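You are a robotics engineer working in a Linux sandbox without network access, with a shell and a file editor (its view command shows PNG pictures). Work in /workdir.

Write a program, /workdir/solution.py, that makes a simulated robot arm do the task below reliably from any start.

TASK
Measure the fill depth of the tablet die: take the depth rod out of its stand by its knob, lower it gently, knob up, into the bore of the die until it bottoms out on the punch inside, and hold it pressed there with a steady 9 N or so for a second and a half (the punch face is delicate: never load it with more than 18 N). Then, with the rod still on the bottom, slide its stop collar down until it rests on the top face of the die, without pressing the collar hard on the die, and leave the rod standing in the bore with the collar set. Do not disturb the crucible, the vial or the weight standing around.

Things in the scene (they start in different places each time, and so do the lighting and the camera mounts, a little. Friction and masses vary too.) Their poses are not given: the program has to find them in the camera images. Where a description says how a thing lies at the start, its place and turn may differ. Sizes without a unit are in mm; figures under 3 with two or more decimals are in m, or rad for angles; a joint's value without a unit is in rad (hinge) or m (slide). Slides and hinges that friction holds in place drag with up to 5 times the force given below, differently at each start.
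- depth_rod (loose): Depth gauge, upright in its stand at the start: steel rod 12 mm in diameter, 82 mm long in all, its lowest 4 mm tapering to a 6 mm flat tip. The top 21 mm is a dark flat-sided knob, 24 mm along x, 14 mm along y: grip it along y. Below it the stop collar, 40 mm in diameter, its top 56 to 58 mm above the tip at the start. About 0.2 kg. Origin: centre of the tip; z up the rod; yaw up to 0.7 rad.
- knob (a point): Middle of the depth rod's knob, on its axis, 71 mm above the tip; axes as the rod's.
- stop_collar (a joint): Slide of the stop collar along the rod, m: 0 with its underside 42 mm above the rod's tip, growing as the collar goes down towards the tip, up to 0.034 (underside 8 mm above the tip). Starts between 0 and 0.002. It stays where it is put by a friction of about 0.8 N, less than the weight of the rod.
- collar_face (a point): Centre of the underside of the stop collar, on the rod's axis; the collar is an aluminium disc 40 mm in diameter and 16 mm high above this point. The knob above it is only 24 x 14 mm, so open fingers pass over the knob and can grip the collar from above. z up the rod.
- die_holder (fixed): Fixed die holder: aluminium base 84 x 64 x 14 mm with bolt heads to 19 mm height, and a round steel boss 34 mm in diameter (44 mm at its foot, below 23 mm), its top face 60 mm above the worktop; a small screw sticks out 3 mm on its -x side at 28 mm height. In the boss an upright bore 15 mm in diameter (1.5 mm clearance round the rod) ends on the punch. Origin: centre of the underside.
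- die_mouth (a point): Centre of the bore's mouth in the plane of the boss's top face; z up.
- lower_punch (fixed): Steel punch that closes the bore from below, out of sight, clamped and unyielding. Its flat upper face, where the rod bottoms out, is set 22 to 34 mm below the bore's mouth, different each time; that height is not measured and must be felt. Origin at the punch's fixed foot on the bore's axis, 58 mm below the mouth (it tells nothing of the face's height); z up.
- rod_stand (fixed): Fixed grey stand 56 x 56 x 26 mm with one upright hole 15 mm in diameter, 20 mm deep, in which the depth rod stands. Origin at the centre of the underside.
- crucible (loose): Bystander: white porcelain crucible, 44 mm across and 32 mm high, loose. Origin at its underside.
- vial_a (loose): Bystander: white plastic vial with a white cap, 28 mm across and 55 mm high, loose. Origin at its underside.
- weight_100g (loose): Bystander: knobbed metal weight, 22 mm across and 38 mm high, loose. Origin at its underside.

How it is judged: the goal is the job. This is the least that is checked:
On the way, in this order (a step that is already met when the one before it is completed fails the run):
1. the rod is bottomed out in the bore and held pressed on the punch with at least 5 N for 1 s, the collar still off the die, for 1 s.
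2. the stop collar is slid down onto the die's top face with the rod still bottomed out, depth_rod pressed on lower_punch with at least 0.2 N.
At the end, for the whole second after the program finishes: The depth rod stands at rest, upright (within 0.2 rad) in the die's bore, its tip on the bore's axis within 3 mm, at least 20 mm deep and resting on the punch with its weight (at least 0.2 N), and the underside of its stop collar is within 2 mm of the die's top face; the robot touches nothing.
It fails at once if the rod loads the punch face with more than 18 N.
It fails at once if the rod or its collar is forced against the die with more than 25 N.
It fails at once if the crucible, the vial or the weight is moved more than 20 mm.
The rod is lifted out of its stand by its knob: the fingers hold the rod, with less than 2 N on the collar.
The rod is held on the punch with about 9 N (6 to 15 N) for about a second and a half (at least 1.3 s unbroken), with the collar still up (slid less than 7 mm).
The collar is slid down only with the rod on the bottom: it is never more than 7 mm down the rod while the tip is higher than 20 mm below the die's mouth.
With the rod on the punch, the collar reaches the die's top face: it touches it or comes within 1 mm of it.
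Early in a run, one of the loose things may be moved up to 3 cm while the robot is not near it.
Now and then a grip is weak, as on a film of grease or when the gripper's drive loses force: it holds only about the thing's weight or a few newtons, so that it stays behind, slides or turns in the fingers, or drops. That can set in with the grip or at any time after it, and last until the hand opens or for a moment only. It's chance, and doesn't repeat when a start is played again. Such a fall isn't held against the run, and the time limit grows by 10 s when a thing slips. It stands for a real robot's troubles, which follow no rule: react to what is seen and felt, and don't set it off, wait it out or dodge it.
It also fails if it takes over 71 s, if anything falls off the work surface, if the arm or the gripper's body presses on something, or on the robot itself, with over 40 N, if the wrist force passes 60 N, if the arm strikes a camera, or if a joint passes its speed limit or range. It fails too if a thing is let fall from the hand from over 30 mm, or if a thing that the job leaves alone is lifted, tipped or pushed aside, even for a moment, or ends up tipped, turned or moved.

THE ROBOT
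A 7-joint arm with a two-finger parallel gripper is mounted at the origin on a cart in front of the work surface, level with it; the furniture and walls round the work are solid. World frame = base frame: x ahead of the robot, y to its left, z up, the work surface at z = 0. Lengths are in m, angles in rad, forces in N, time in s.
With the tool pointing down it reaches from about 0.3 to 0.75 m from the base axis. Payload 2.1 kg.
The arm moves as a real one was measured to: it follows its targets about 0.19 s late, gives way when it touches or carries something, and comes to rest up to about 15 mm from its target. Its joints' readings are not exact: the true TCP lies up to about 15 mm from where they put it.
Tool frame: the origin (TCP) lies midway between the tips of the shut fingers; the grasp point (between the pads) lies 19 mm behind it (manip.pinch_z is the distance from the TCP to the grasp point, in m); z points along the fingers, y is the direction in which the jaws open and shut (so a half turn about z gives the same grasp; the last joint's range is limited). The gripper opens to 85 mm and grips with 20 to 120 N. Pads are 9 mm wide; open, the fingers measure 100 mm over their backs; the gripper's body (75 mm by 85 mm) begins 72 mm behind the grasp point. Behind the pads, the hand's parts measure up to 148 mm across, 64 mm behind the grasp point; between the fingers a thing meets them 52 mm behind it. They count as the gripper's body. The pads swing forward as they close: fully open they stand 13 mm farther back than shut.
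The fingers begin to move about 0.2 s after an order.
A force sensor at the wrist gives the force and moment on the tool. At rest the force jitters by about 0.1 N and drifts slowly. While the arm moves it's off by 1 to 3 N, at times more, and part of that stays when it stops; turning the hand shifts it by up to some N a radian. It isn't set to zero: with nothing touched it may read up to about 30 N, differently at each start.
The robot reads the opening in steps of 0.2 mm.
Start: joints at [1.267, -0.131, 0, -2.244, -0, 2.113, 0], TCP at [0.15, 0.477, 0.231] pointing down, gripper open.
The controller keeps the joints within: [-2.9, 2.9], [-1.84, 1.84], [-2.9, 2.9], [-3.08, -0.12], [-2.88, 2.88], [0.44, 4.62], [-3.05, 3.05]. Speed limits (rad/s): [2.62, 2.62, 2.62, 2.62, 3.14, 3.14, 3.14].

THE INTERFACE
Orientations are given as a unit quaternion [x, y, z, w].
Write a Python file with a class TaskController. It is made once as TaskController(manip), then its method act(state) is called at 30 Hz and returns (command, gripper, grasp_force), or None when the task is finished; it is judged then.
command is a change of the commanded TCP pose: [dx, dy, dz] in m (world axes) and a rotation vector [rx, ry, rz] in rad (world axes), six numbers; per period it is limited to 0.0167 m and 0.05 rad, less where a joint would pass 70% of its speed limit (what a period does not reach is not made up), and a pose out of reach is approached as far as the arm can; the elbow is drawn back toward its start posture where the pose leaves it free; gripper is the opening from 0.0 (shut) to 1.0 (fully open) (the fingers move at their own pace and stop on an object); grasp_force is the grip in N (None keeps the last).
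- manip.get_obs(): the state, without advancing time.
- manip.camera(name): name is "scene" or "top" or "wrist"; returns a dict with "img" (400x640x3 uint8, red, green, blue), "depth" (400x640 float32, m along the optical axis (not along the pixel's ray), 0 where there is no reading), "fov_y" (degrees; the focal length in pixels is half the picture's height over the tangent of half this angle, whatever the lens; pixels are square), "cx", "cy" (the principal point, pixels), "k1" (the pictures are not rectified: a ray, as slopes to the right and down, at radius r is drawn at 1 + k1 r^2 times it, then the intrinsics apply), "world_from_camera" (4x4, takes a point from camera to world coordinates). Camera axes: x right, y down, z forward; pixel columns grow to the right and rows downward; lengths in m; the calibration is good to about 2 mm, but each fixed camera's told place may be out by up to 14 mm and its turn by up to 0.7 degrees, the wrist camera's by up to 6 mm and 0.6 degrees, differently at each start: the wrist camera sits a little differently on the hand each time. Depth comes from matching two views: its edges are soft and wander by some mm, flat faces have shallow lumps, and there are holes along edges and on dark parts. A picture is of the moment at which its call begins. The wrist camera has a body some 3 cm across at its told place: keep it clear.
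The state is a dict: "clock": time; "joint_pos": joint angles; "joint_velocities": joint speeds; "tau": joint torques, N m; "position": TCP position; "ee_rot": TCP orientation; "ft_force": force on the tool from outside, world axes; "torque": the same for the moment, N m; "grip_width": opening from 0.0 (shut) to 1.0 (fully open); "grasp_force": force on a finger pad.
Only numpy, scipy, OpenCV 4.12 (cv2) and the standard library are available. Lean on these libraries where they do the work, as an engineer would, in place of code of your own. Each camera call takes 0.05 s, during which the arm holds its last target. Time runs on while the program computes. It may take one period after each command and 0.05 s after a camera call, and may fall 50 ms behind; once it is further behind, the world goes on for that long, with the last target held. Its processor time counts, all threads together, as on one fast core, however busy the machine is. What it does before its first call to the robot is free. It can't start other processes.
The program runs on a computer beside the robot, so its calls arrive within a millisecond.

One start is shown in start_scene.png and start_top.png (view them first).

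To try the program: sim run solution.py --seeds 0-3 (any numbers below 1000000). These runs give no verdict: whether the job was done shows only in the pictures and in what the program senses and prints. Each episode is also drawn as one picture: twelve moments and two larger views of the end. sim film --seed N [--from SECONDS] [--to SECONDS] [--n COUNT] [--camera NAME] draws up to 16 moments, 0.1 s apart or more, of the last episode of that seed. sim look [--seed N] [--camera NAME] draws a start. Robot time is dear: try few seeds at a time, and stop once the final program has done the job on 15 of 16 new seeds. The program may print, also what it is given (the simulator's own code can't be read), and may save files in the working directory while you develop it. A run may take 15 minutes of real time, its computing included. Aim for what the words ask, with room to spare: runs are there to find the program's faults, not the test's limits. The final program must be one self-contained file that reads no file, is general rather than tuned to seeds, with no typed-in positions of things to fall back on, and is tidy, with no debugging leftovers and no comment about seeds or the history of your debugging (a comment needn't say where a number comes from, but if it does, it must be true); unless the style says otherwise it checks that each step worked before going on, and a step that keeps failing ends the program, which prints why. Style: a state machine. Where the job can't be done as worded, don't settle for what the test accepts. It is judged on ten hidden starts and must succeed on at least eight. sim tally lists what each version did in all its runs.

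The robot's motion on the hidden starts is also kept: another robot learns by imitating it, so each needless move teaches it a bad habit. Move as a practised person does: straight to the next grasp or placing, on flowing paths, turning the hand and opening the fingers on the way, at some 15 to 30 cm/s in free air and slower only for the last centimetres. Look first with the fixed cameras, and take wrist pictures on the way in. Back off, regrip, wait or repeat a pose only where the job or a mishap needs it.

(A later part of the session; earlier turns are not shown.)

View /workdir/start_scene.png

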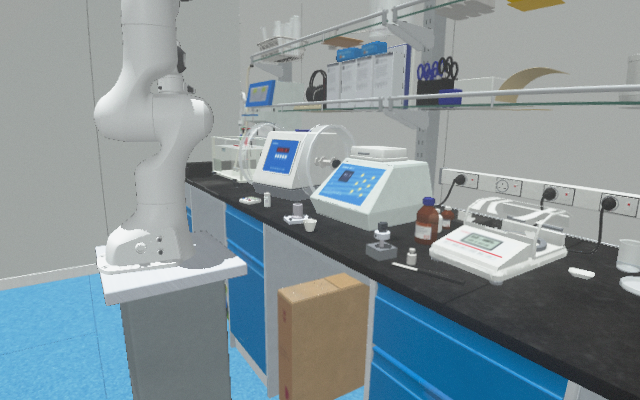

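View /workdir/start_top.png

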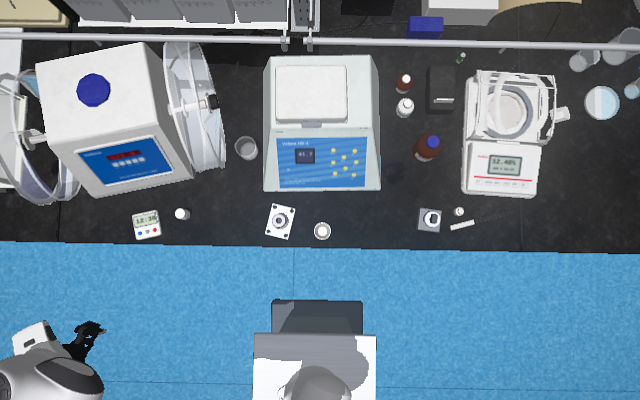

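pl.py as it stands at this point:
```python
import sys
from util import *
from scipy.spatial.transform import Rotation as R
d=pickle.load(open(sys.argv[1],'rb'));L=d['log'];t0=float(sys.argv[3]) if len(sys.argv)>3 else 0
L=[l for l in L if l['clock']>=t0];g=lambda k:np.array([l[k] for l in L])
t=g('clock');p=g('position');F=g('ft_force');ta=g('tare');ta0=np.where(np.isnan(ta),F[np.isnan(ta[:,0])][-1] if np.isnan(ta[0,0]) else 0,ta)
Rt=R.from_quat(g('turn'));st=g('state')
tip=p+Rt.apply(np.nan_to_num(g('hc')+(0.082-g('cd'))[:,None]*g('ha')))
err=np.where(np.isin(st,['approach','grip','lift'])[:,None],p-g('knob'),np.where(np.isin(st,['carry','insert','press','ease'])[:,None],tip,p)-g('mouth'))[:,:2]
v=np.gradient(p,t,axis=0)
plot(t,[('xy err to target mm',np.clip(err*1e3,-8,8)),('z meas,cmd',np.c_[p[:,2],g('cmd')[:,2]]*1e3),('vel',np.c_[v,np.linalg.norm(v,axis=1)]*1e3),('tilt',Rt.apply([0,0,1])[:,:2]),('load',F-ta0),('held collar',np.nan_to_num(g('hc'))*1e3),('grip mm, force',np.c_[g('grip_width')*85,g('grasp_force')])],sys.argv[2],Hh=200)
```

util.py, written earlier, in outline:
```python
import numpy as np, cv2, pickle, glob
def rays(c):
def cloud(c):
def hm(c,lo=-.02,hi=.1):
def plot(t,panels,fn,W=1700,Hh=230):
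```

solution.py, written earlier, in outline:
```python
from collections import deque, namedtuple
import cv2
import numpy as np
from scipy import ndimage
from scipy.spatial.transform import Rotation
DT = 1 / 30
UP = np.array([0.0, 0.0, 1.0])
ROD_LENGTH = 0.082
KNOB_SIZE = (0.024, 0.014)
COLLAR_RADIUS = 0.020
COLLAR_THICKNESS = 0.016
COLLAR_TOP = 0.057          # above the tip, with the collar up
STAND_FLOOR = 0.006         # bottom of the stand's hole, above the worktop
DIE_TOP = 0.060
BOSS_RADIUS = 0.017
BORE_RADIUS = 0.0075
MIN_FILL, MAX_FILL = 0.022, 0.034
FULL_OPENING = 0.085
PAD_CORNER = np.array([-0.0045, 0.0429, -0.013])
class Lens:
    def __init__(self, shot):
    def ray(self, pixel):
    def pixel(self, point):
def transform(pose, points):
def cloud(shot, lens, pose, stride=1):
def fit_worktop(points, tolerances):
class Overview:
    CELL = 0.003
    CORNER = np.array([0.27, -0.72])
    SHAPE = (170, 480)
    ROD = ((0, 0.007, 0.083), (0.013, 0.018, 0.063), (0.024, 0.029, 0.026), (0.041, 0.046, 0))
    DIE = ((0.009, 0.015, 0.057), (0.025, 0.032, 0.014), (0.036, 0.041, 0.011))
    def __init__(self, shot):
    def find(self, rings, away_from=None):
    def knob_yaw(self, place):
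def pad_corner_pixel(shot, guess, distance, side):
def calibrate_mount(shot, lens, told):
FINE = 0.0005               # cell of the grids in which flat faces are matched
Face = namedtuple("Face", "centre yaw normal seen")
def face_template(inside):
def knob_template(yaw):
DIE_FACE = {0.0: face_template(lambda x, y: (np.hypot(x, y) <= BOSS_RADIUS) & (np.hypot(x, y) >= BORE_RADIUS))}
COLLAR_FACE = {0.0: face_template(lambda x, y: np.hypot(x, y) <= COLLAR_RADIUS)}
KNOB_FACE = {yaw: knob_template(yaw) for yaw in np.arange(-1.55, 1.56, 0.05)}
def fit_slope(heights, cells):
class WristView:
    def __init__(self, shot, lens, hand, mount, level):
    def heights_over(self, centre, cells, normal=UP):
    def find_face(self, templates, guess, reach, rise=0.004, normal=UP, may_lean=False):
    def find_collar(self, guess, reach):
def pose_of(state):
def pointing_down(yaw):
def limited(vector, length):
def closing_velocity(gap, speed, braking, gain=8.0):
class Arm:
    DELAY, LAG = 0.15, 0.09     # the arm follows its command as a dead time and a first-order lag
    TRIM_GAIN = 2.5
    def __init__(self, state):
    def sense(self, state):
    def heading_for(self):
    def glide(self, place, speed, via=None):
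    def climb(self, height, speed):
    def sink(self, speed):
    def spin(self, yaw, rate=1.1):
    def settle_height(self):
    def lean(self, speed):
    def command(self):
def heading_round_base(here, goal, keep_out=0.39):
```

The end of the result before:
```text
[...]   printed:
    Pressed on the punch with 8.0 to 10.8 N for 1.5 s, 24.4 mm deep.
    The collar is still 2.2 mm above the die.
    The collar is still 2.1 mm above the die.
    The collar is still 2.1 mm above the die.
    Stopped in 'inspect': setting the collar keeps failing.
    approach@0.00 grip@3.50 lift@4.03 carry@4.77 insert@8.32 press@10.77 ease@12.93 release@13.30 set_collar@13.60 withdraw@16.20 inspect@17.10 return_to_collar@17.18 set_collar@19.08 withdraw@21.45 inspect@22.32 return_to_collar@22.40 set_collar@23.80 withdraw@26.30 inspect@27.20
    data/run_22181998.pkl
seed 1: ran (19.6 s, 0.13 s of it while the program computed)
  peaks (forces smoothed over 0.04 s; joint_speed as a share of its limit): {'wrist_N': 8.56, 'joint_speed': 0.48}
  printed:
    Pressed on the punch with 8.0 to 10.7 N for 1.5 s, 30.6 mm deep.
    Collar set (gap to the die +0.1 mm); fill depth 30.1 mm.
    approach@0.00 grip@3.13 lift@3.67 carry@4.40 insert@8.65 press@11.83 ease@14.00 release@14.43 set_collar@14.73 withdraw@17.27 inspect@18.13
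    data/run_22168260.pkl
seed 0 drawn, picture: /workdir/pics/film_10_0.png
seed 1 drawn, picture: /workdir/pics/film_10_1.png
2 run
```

```bash
cd /workdir; python3 pl.py data/run_22181998.pkl a0.png; python3 pl.py data/run_22168260.pkl a1.png
cat > v.py <<'E'
from solution import *
from util import load,hm
import sys
np.set_printoptions(precision=1,suppress=True,linewidth=200)
for f in sys.argv[1:]:
    d=load(f);L=d['log'];lens=Lens(d['pics'][0][3]);lv=Rotation.identity();T=np.array([l['clock'] for l in L]);ims=[]
    for n,tag,st,c in d['pics'][2:]:
        if n!='wrist':continue
        l=L[min(np.searchsorted(T,st['clock']),len(L)-1)]
        v=WristView(c,lens,c['world_from_camera']@np.linalg.inv(d['told']),d['mount'],lv);lv=v.level
        if v.worktop is None: continue
        Hi=np.linalg.inv(v.hand);s=''
        if tag=='approach': C=v.find_face(COLLAR_FACE,l['knob']-.025*UP,.03,.005,may_lean=True);s+=' -' if not C else f' C {C.centre*1e3} n{C.normal[:2]*1e3} s{C.seen:.2f}'
        elif tag=='inspect':
            C=v.find_collar(l['mouth']+.016*UP,.008);s+=' -' if not C else f' C-mouth {(C.centre-l["mouth"])*1e3} n{C.normal[:2]*1e3} s{C.seen:.2f}'
        else:
            C=v.find_collar(transform(v.hand,l['hc']),.006);s+=' -' if not C else f' held {transform(Hi,C.centre)*1e3} n{(Hi[:3,:3]@-C.normal)[:2]*1e3} s{C.seen:.2f} ha{l["ha"][0]*1e3:.0f}'
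        if tag in('carry','insert'):
            D=v.find_face(DIE_FACE,l['mouth'],.012);s+=' -' if not D else f' | die {D.centre*1e3} s{D.seen:.2f}'
        print(tag,'%.2f'%st['clock'],v.tcp*1e3,'%.1f'%(v.worktop*1e3),s)
        if tag!='approach': ims.append(c['img'][160:300,220:360,::-1])
    ims+=[ims[0]*0]*(-len(ims)%7)
    cv2.imwrite('b%d.png'%sys.argv.index(f),cv2.resize(np.vstack([np.hstack(ims[i:i+7]) for i in range(0,len(ims),7)]),None,fx=1.8,fy=1.8))
E
cp v.py an.py; python3 an.py data/run_22181998.pkl data/run_22168260.pkl
```

View /workdir/a0.png

View /workdir/a1.png

View /workdir/b1.png

```text
approach 1.52 [325.3 214.1 196.3] 5.1  C [474.  -22.8  70. ] n[-272.3  326.9] s0.18
approach 1.83 [368.  144.1 179.7] 5.1  C [475.2 -25.   67.9] n[4.2 9. ] s0.47
approach 2.15 [406.   70.4 162.9] 5.1  C [474.5 -27.8  68. ] n[-18.5  -6.5] s0.45
approach 2.47 [442.2   9.8 147.2] 5.4  C [474.9 -30.   68.1] n[ 0.7 -2.4] s0.45
approach 2.78 [461.9 -17.2 122.9] 5.5  C [475.  -31.3  68.2] n[ 3.  -9.9] s0.47
approach 3.10 [471.1 -26.9  99.1] 5.7  C [475.1 -31.8  68.3] n[3.5 4.4] s0.50
approach 3.42 [474.1 -30.   79.4] 5.8  C [475.  -32.1  68.5] n[-1.6  0.5] s0.52
lift 4.07 [477.1 -32.7  75.6] 5.9  held [-0.4 -0.5  7. ] n[10.6 -5.9] s0.36 ha2
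lift 4.28 [477.7 -32.7  75.8] 5.9  held [-0.3 -0.5  7.1] n[9.1 2.9] s0.35 ha2
lift 4.50 [477.8 -31.8  79.2] 6.0  held [-0.4 -0.7  7.1] n[-5.9 -1.1] s0.36 ha2
lift 4.72 [478.8 -31.6  97. ] 6.1  held [-0.3 -0.5  7.1] n[6.1 0.2] s0.36 ha2
carry 5.03 [483.4 -19.  144. ] 6.2  held [-0.2 -0.4  7. ] n[17.3 -0.3] s0.35 ha2 | die [454.4 206.2  65.9] s0.87
carry 5.35 [476.   46.7 159.9] 6.3  held [-0.1 -0.7  7.1] n[-2.   0.5] s0.35 ha2 | die [455.2 208.8  66.1] s0.81
carry 5.67 [459.9 133.  161.5] 6.4  held [-0.4 -0.2  7. ] n[15.  -0.1] s0.36 ha2 | die [455.2 211.6  66.2] s0.77
carry 5.98 [453.  181.5 161.4] 6.5  held [-0.2 -0.   7.1] n[ 2.2 -3.5] s0.35 ha2 | die [455.2 213.4  66.3] s0.79
carry 6.30 [452.3 199.  149.2] 6.3  held [-0.4 -0.1  7.2] n[-0.1 -3.2] s0.36 ha2 | die [456.6 213.7  66.2] s0.45
carry 6.62 [455.9 207.8 145.1] 6.3  held [-0.5 -0.   7.1] n[ 5.6 -1.1] s0.36 ha2 | die [456.6 213.6  66.1] s0.36
carry 6.93 [457.7 213.1 141. ] 6.3  held [-0.3 -0.5  7.2] n[-0.7  3.4] s0.35 ha2 | die [456.3 213.6  66.4] s0.36
carry 7.25 [459.1 215.9 134.8] 6.4  held [-0.4  0.3  7.1] n[2.7 0.8] s0.36 ha2 | die [456.9 214.3  66.3] s0.36
carry 7.57 [459.3 216.4 134.6] 6.4  held [-0.3 -0.6  7. ] n[8.  5.2] s0.35 ha2 | die [456.9 214.4  66.2] s0.35
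carry 7.88 [459.2 215.8 134.1] 6.4  held [-0.3 -0.4  6.9] n[17.   0.3] s0.35 ha2 | die [456.6 214.   66.2] s0.36
carry 8.20 [458.4 214.8 132.8] 6.3  held [-0.5  0.1  7.2] n[ 0.7 -2.3] s0.35 ha2 | die [457.  213.7  66.2] s0.32
insert 8.65 [456.5 214.  131.5] 6.4  held [-0.4 -0.   7. ] n[13.3 -1.7] s0.36 ha2 | die [457.6 214.   66.2] s0.25
insert 9.13 [454.3 212.9 126.9] 6.3  held [-0.4  0.2  7.1] n[ 8.3 -2.7] s0.35 ha2 | die [456.8 214.1  65.9] s0.14
insert 9.62 [455.4 213.4 119.5] 6.3  held [-0.3 -0.   7. ] n[9.8 2.9] s0.36 ha2 | die [456.9 214.4  65.9] s0.11
insert 10.07 [455.8 213.8 111.4] 6.2  held [-0.1 -0.4  7. ] n[16.3 -1.5] s0.36 ha2 -
insert 10.55 [456.1 214.2 106.2] 6.2  held [-0.5 -0.9  7.1] n[ 2.5 -0.4] s0.36 ha2 -
inspect 17.13 [462.2 216.  152.9] 6.5  C-mouth [ 3.8  0.6 18.5] n[144.9  37.2] s0.57
inspect 22.35 [465.5 215.5 152.6] 6.5  C-mouth [ 4.   0.5 18.4] n[143.2  54.4] s0.58
inspect 27.23 [464.5 216.3 153.8] 6.5  C-mouth [ 4.   0.8 18.4] n[150.7  39. ] s0.59
approach 1.05 [266.1 330.7 206.2] 4.0  C [452.   94.   68.2] n[-188.7  234.9] s0.22
approach 1.37 [315.  263.4 184.2] 4.2  C [453.5  93.1  68.9] n[-271.1   39.5] s0.18
approach 1.68 [362.8 190.7 166.4] 4.4  C [451.7  91.   68. ] n[-1.2 36.5] s0.14
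approach 2.00 [399.1 133.1 145.6] 4.5  C [453.8  88.7  67.8] n[-9.9  1.3] s0.54
approach 2.32 [425.7 105.6 132.7] 4.6  C [454.   87.6  67.9] n[-6.   1.8] s0.53
approach 2.63 [445.8  91.7 113.3] 4.7  C [454.4  87.   68. ] n[0.7 5.7] s0.52
approach 2.95 [452.1  88.5  85.4] 4.8  C [454.5  86.7  68. ] n[1.9 6.2] s0.51
lift 3.70 [457.2  87.   74.7] 4.8  held [-1.3  0.4  6.6] n[13.9  6.8] s0.37 ha0
lift 3.92 [457.6  87.   75. ] 4.9  held [-1.2  0.1  6.6] n[18.   9.4] s0.37 ha0
lift 4.13 [458.1  87.2  79.7] 5.0  held [-1.2  0.   6.8] n[ 0.2 15.9] s0.36 ha0
lift 4.35 [458.9  88.3  98.2] 5.0  held [-1.2  0.4  6.5] n[28.3  5.2] s0.36 ha0
carry 4.67 [463.8  84.3 143.1] 5.1  held [-1.3  0.5  6.7] n[11.5  7.3] s0.36 ha0 -
carry 4.98 [469.   15.  154.3] 5.0  held [-1.1  0.2  6.6] n[19.  12.4] s0.36 ha0 -
carry 5.30 [474.3 -78.4 159.1] 5.0  held [-1.2  0.1  6.6] n[18.6 13.8] s0.36 ha0 | die [ 513.3 -267.7   64.8] s0.87
carry 5.62 [ 483.9 -165.1  162.3] 5.3  held [-1.4  0.6  6.7] n[9.  7.3] s0.36 ha0 | die [ 511.8 -270.    65.2] s0.82
carry 5.93 [ 499.1 -231.3  163.3] 5.7  held [-1.3  0.5  6.7] n[2.7 4.2] s0.36 ha0 | die [ 511.2 -271.8   65.7] s0.57
carry 6.25 [ 507.9 -260.2  149.5] 6.0  held [-1.2 -0.2  6.8] n[1.1 8.6] s0.36 ha0 | die [ 510.7 -272.7   66. ] s0.32
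carry 6.57 [ 512.  -265.4  136. ] 6.1  held [-1.3  0.5  6.8] n[1.3 6.3] s0.36 ha0 | die [ 511.2 -273.4   66. ] s0.28
carry 6.88 [ 513.6 -269.2  135.8] 6.1  held [-1.3  0.4  6.6] n[17.2  8.2] s0.36 ha0 | die [ 510.4 -273.2   65.9] s0.33
carry 7.20 [ 514.  -271.2  135.3] 6.1  held [-1.2 -0.1  6.8] n[3.8 5.5] s0.36 ha0 | die [ 510.5 -273.8   66.1] s0.35
carry 7.52 [ 515.9 -272.3  135.1] 6.2  held [-1.2  0.   6.7] n[1.2 3.8] s0.36 ha0 | die [ 510.3 -273.6   66.1] s0.41
carry 7.83 [ 516.  -272.5  134.3] 6.1  held [-1.3  0.3  6.6] n[17.8  9.5] s0.36 ha0 | die [ 510.5 -273.6   66.1] s0.41
carry 8.15 [ 514.6 -273.9  133.2] 6.1  held [-1.4  0.5  6.7] n[13.8 13.3] s0.36 ha0 | die [ 510.5 -273.7   66.2] s0.37
carry 8.47 [ 513.3 -274.4  132.1] 6.1  held [-1.3  0.4  6.6] n[26.   8.6] s0.36 ha0 | die [ 510.5 -273.3   66.1] s0.34
insert 8.92 [ 511.7 -273.   132.2] 6.1  held [-1.3  0.2  6.6] n[18.2 11. ] s0.36 ha0 | die [ 510.8 -273.4   66. ] s0.29
insert 9.40 [ 509.6 -271.3  126.6] 6.1  held [-1.1 -0.   6.7] n[ 2.  10.4] s0.36 ha0 | die [ 510.8 -273.5   65.9] s0.15
insert 9.88 [ 510.  -271.8  121.3] 6.1  held [-1.2  0.2  6.7] n[18.1  6.6] s0.36 ha0 | die [ 510.7 -273.5   65.7] s0.13
insert 10.37 [ 510.3 -272.2  111.8] 6.0  held [-1.2  0.2  6.7] n[15.  15.3] s0.36 ha0 -
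insert 10.82 [ 510.6 -272.3  106.5] 6.0  held [-1.2  0.   6.6] n[10.8  7.8] s0.36 ha0 -
insert 11.30 [ 511.7 -273.   101.7] 6.0  held [-1.2  0.1  6.7] n[ 8.4 10.2] s0.36 ha0 -
insert 11.78 [ 512.4 -273.2   99.8] 6.0  held [-1.2 -0.   6.7] n[2.9 5.4] s0.36 ha0 -
inspect 18.17 [ 514.2 -272.1  147.3] 6.0  C-mouth [ 1.1  1.1 16. ] n[-4.7  5. ] s0.49
```

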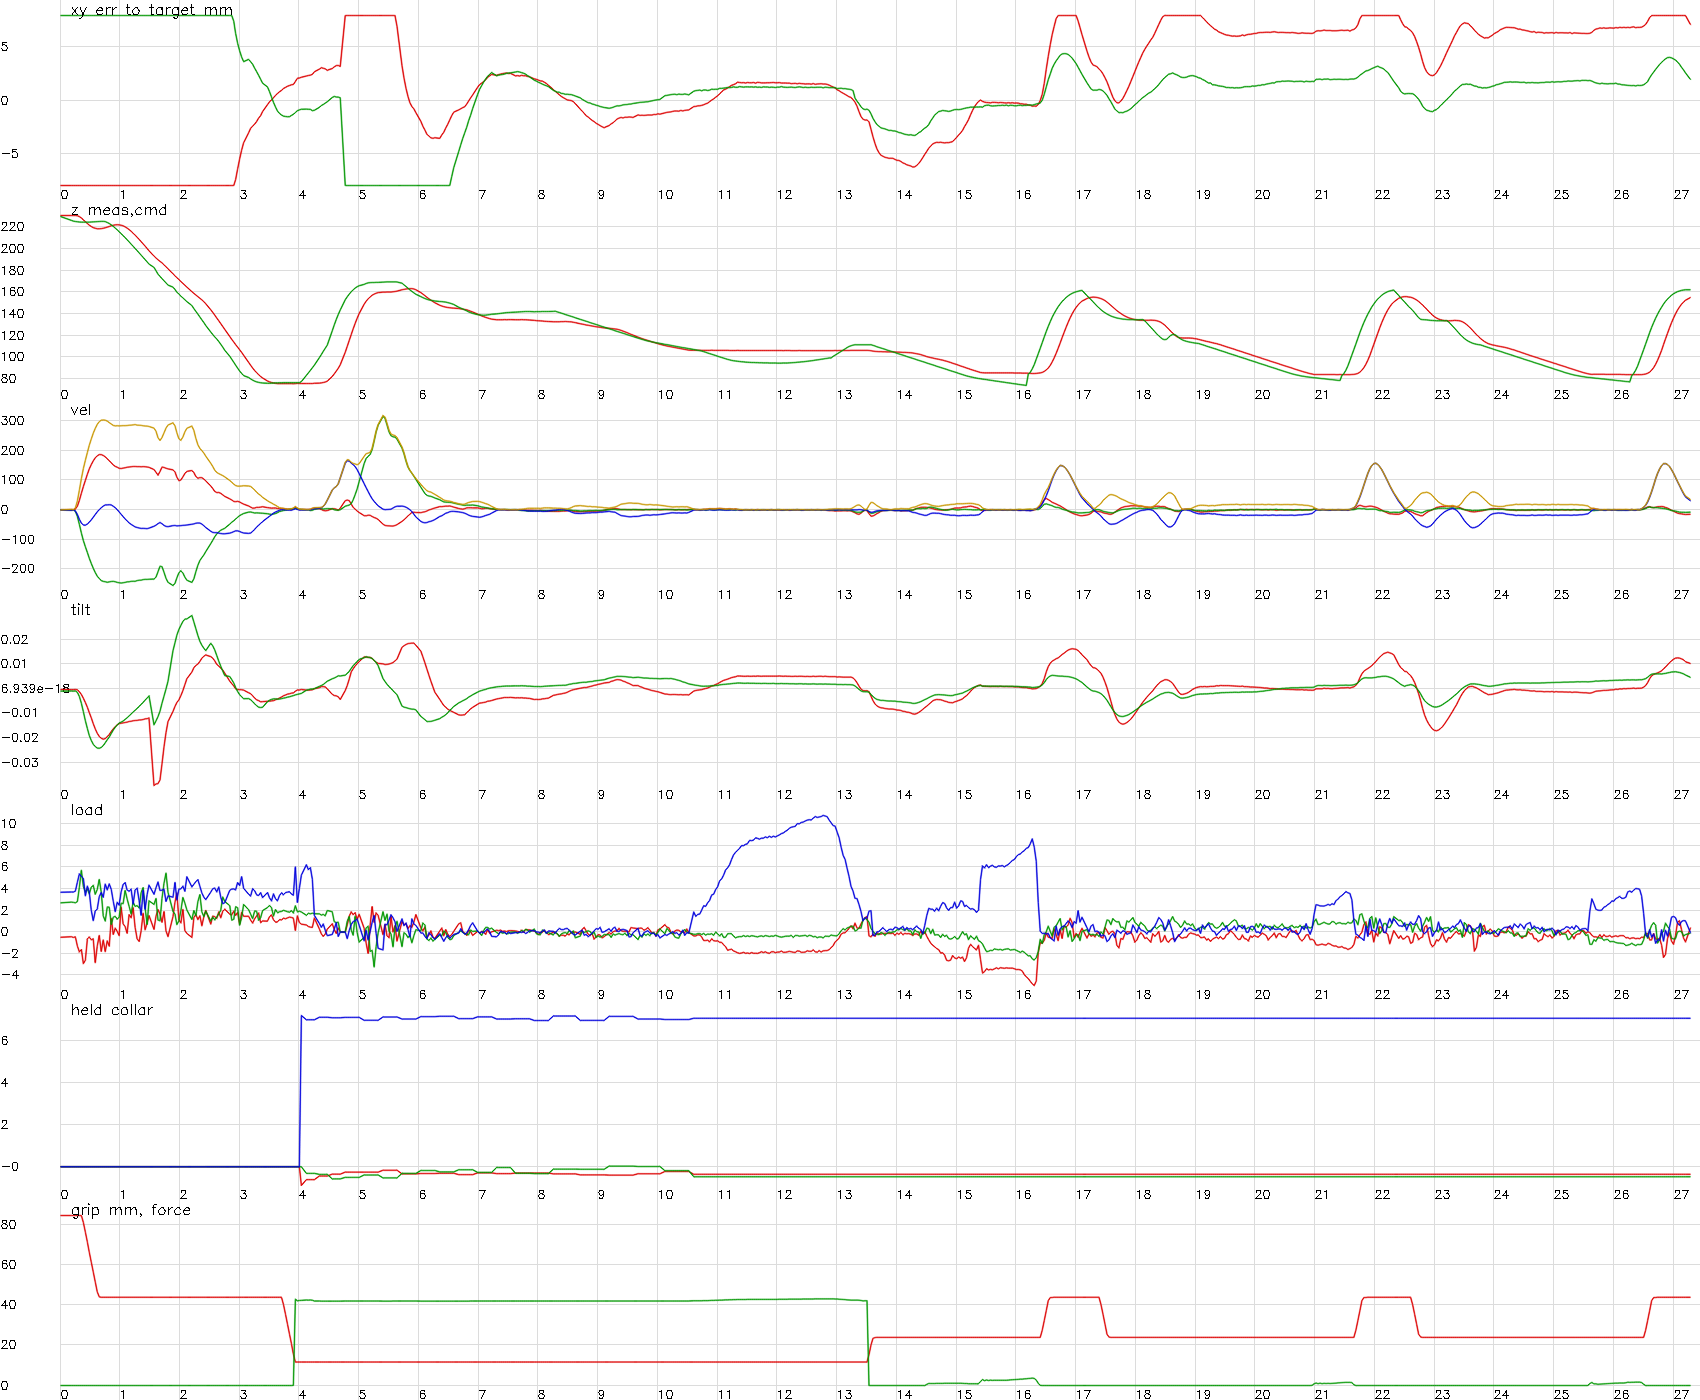

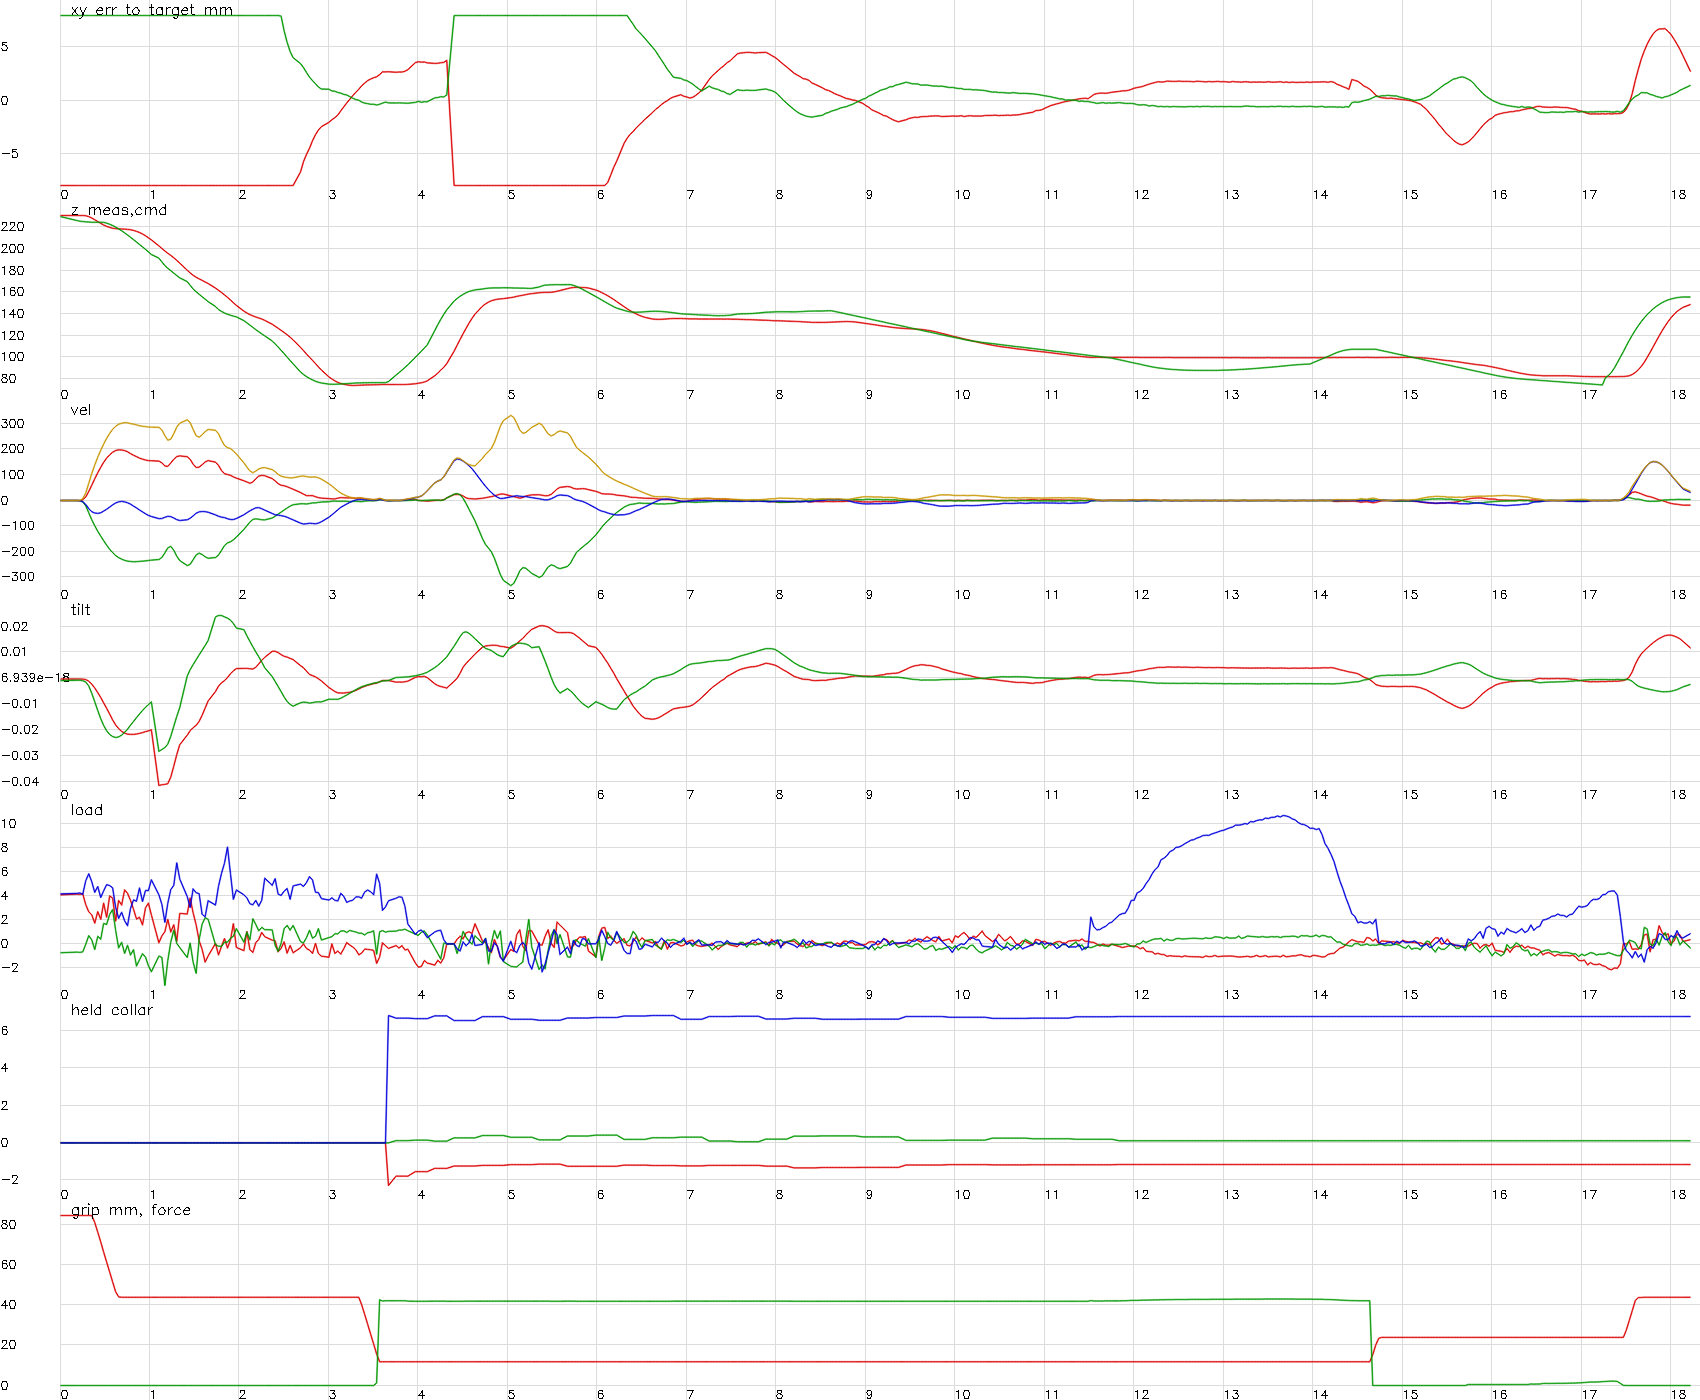

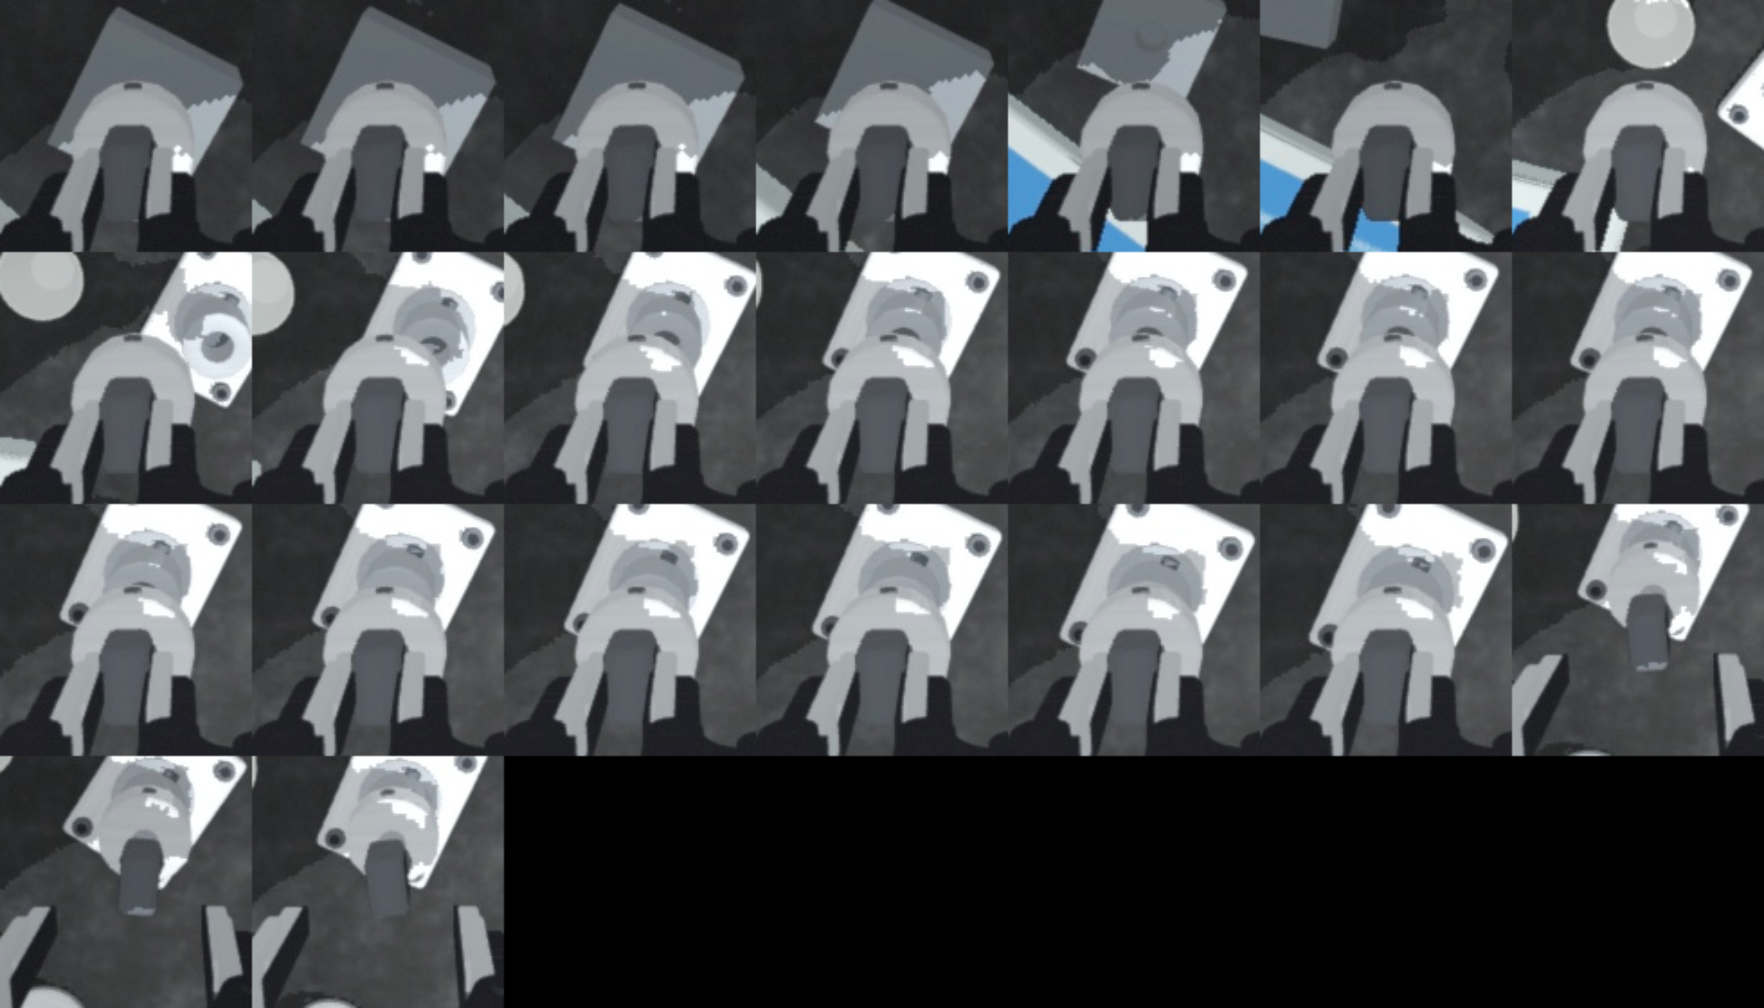

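```bash
cd /workdir; cat > ident.py <<'E'
import numpy as np,glob,pickle,sys
from scipy.spatial.transform import Rotation as R
from scipy.optimize import least_squares
from util import plot
np.set_printoptions(precision=3,suppress=True,linewidth=200)
DH=[(0,.333,0),(0,0,-np.pi/2),(0,.316,np.pi/2),(.0825,0,np.pi/2),(-.0825,.384,-np.pi/2),(0,0,np.pi/2),(.088,.107,np.pi/2)]
def fk(q):
    T=np.eye(4);Z=[];O=[]
    for (a,d,al),t in zip(DH,q):
        ca,sa,c,s=np.cos(al),np.sin(al),np.cos(t),np.sin(t)
        T=T@np.array([[c,-s,0,a],[s*ca,c*ca,-sa,-d*sa],[s*sa,c*sa,ca,d*ca],[0,0,0,1]]);Z.append(T[:3,2]);O.append(T[:3,3])
    return T,np.array(Z),np.array(O)
def jac(Z,O,p): return np.vstack([np.cross(Z,p-O).T,Z.T])
D=[]
for f in sys.argv[1:]:
    L=pickle.load(open(f,'rb'))['log'];g=lambda k:np.array([l[k] for l in L])
    t=g('clock');q=g('joint_pos');p=g('position');F=g('ft_force')
    K=[fk(x) for x in q];print(K[100][0][:3,:3].T@(p[100]-K[100][0][:3,3]),K[0][0][:3,:3].T@(p[0]-K[0][0][:3,3]))
    J=np.array([jac(Z,O,pp) for (T,Z,O),pp in zip(K,p)]);Jf=np.array([jac(Z,O,T[:3,3]) for (T,Z,O) in K])
    free=t<19 if 'ex_' in f else np.isin(g('state'),['approach','inspect'])
    D.append(dict(t=t,q=q,qd=np.gradient(q,t,axis=0),p=p,J=J,Jf=Jf,c=g('cmd'),cr=R.from_quat(g('cr')),r=R.from_quat(g('ee_rot')),free=free))
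def err(d,dl):
    t=d['t'];c=np.array([np.interp(t-dl,t,d['c'][:,a]) for a in range(3)]).T
    rv=(d['cr']*d['cr'][100].inv()).as_rotvec();cr=R.from_rotvec(np.array([np.interp(t-dl,t,rv[:,a]) for a in range(3)]).T)*d['cr'][100]
    return np.c_[c-d['p'],(cr*d['r'].inv()).as_rotvec()]
Kq=np.diag([40,30,50,25,35,25,10.]);Kx=np.diag([750,750,750,15,15,15.]);Dq=np.diag([4,6,5,5,3,2,1.]);Dx=np.diag([37,37,37,2,2,2.])
def model(x,d):
    f=x[:7];v0=np.exp(x[7]);dl=x[8];Jf=d['Jf'];JT=Jf.transpose(0,2,1)
    K=Kq+x[10]*JT@Kx@Jf;Dm=Dq+JT@Dx@Jf
    s=np.zeros_like(d['q']);w=np.exp(x[11]);dq=np.diff(d['q'],axis=0)
    for i in range(1,len(s)):
        a=np.exp(-abs(dq[i-1])/w);s[i]=a*s[i-1]+(1-a)*np.sign(dq[i-1])
    tau=f*(x[12]*np.tanh(d['qd']/v0)+(1-x[12])*s)+x[9]*(Dm@d['qd'][...,None])[...,0]
    return (d['J']@np.linalg.solve(K,tau[...,None]))[...,0],err(d,dl)
W=np.array([1e3]*3+[250]*3)
def res(x): return np.concatenate([((lambda m:(m[0]-m[1]))(model(x,d))*W)[d['free']].ravel() for d in D])
x0=np.r_[[.5]*7,np.log(.005),.08,1,1,np.log(.0005),.5]
r=least_squares(res,x0,loss='soft_l1');print(r.x,np.exp(r.x[[7,11]]),np.std(r.fun.reshape(-1,6),axis=0))
P=[]
for d in D[:2]:
    m,e=model(r.x,d);n=min(len(x['t']) for x in D[:2]);m=m[:n];e=e[:n]
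    P+=[('xyz + model',np.clip(np.c_[e[:,:3],m[:,:3]]*1e3,-12,12)),('rot',np.clip(np.c_[e[:,3:],m[:,3:]],-.03,.03)),('res',np.clip((e-m)*W,-5,5))]
plot(d['t'][:n],P,'a.png')
E
python3 ident.py data/ex_*
```

View /workdir/a.png

```text
[-0.    -0.     0.191] [ 0.    -0.     0.191]
[-0.    -0.     0.191] [-0.    -0.     0.191]
[-0.568  0.777 -1.462  1.336  0.652  0.619  0.441 -6.224  0.232 -0.053  1.054 -5.225  0.153] [0.002 0.005] [2.011 1.662 1.475 1.091 0.776 1.075]
```

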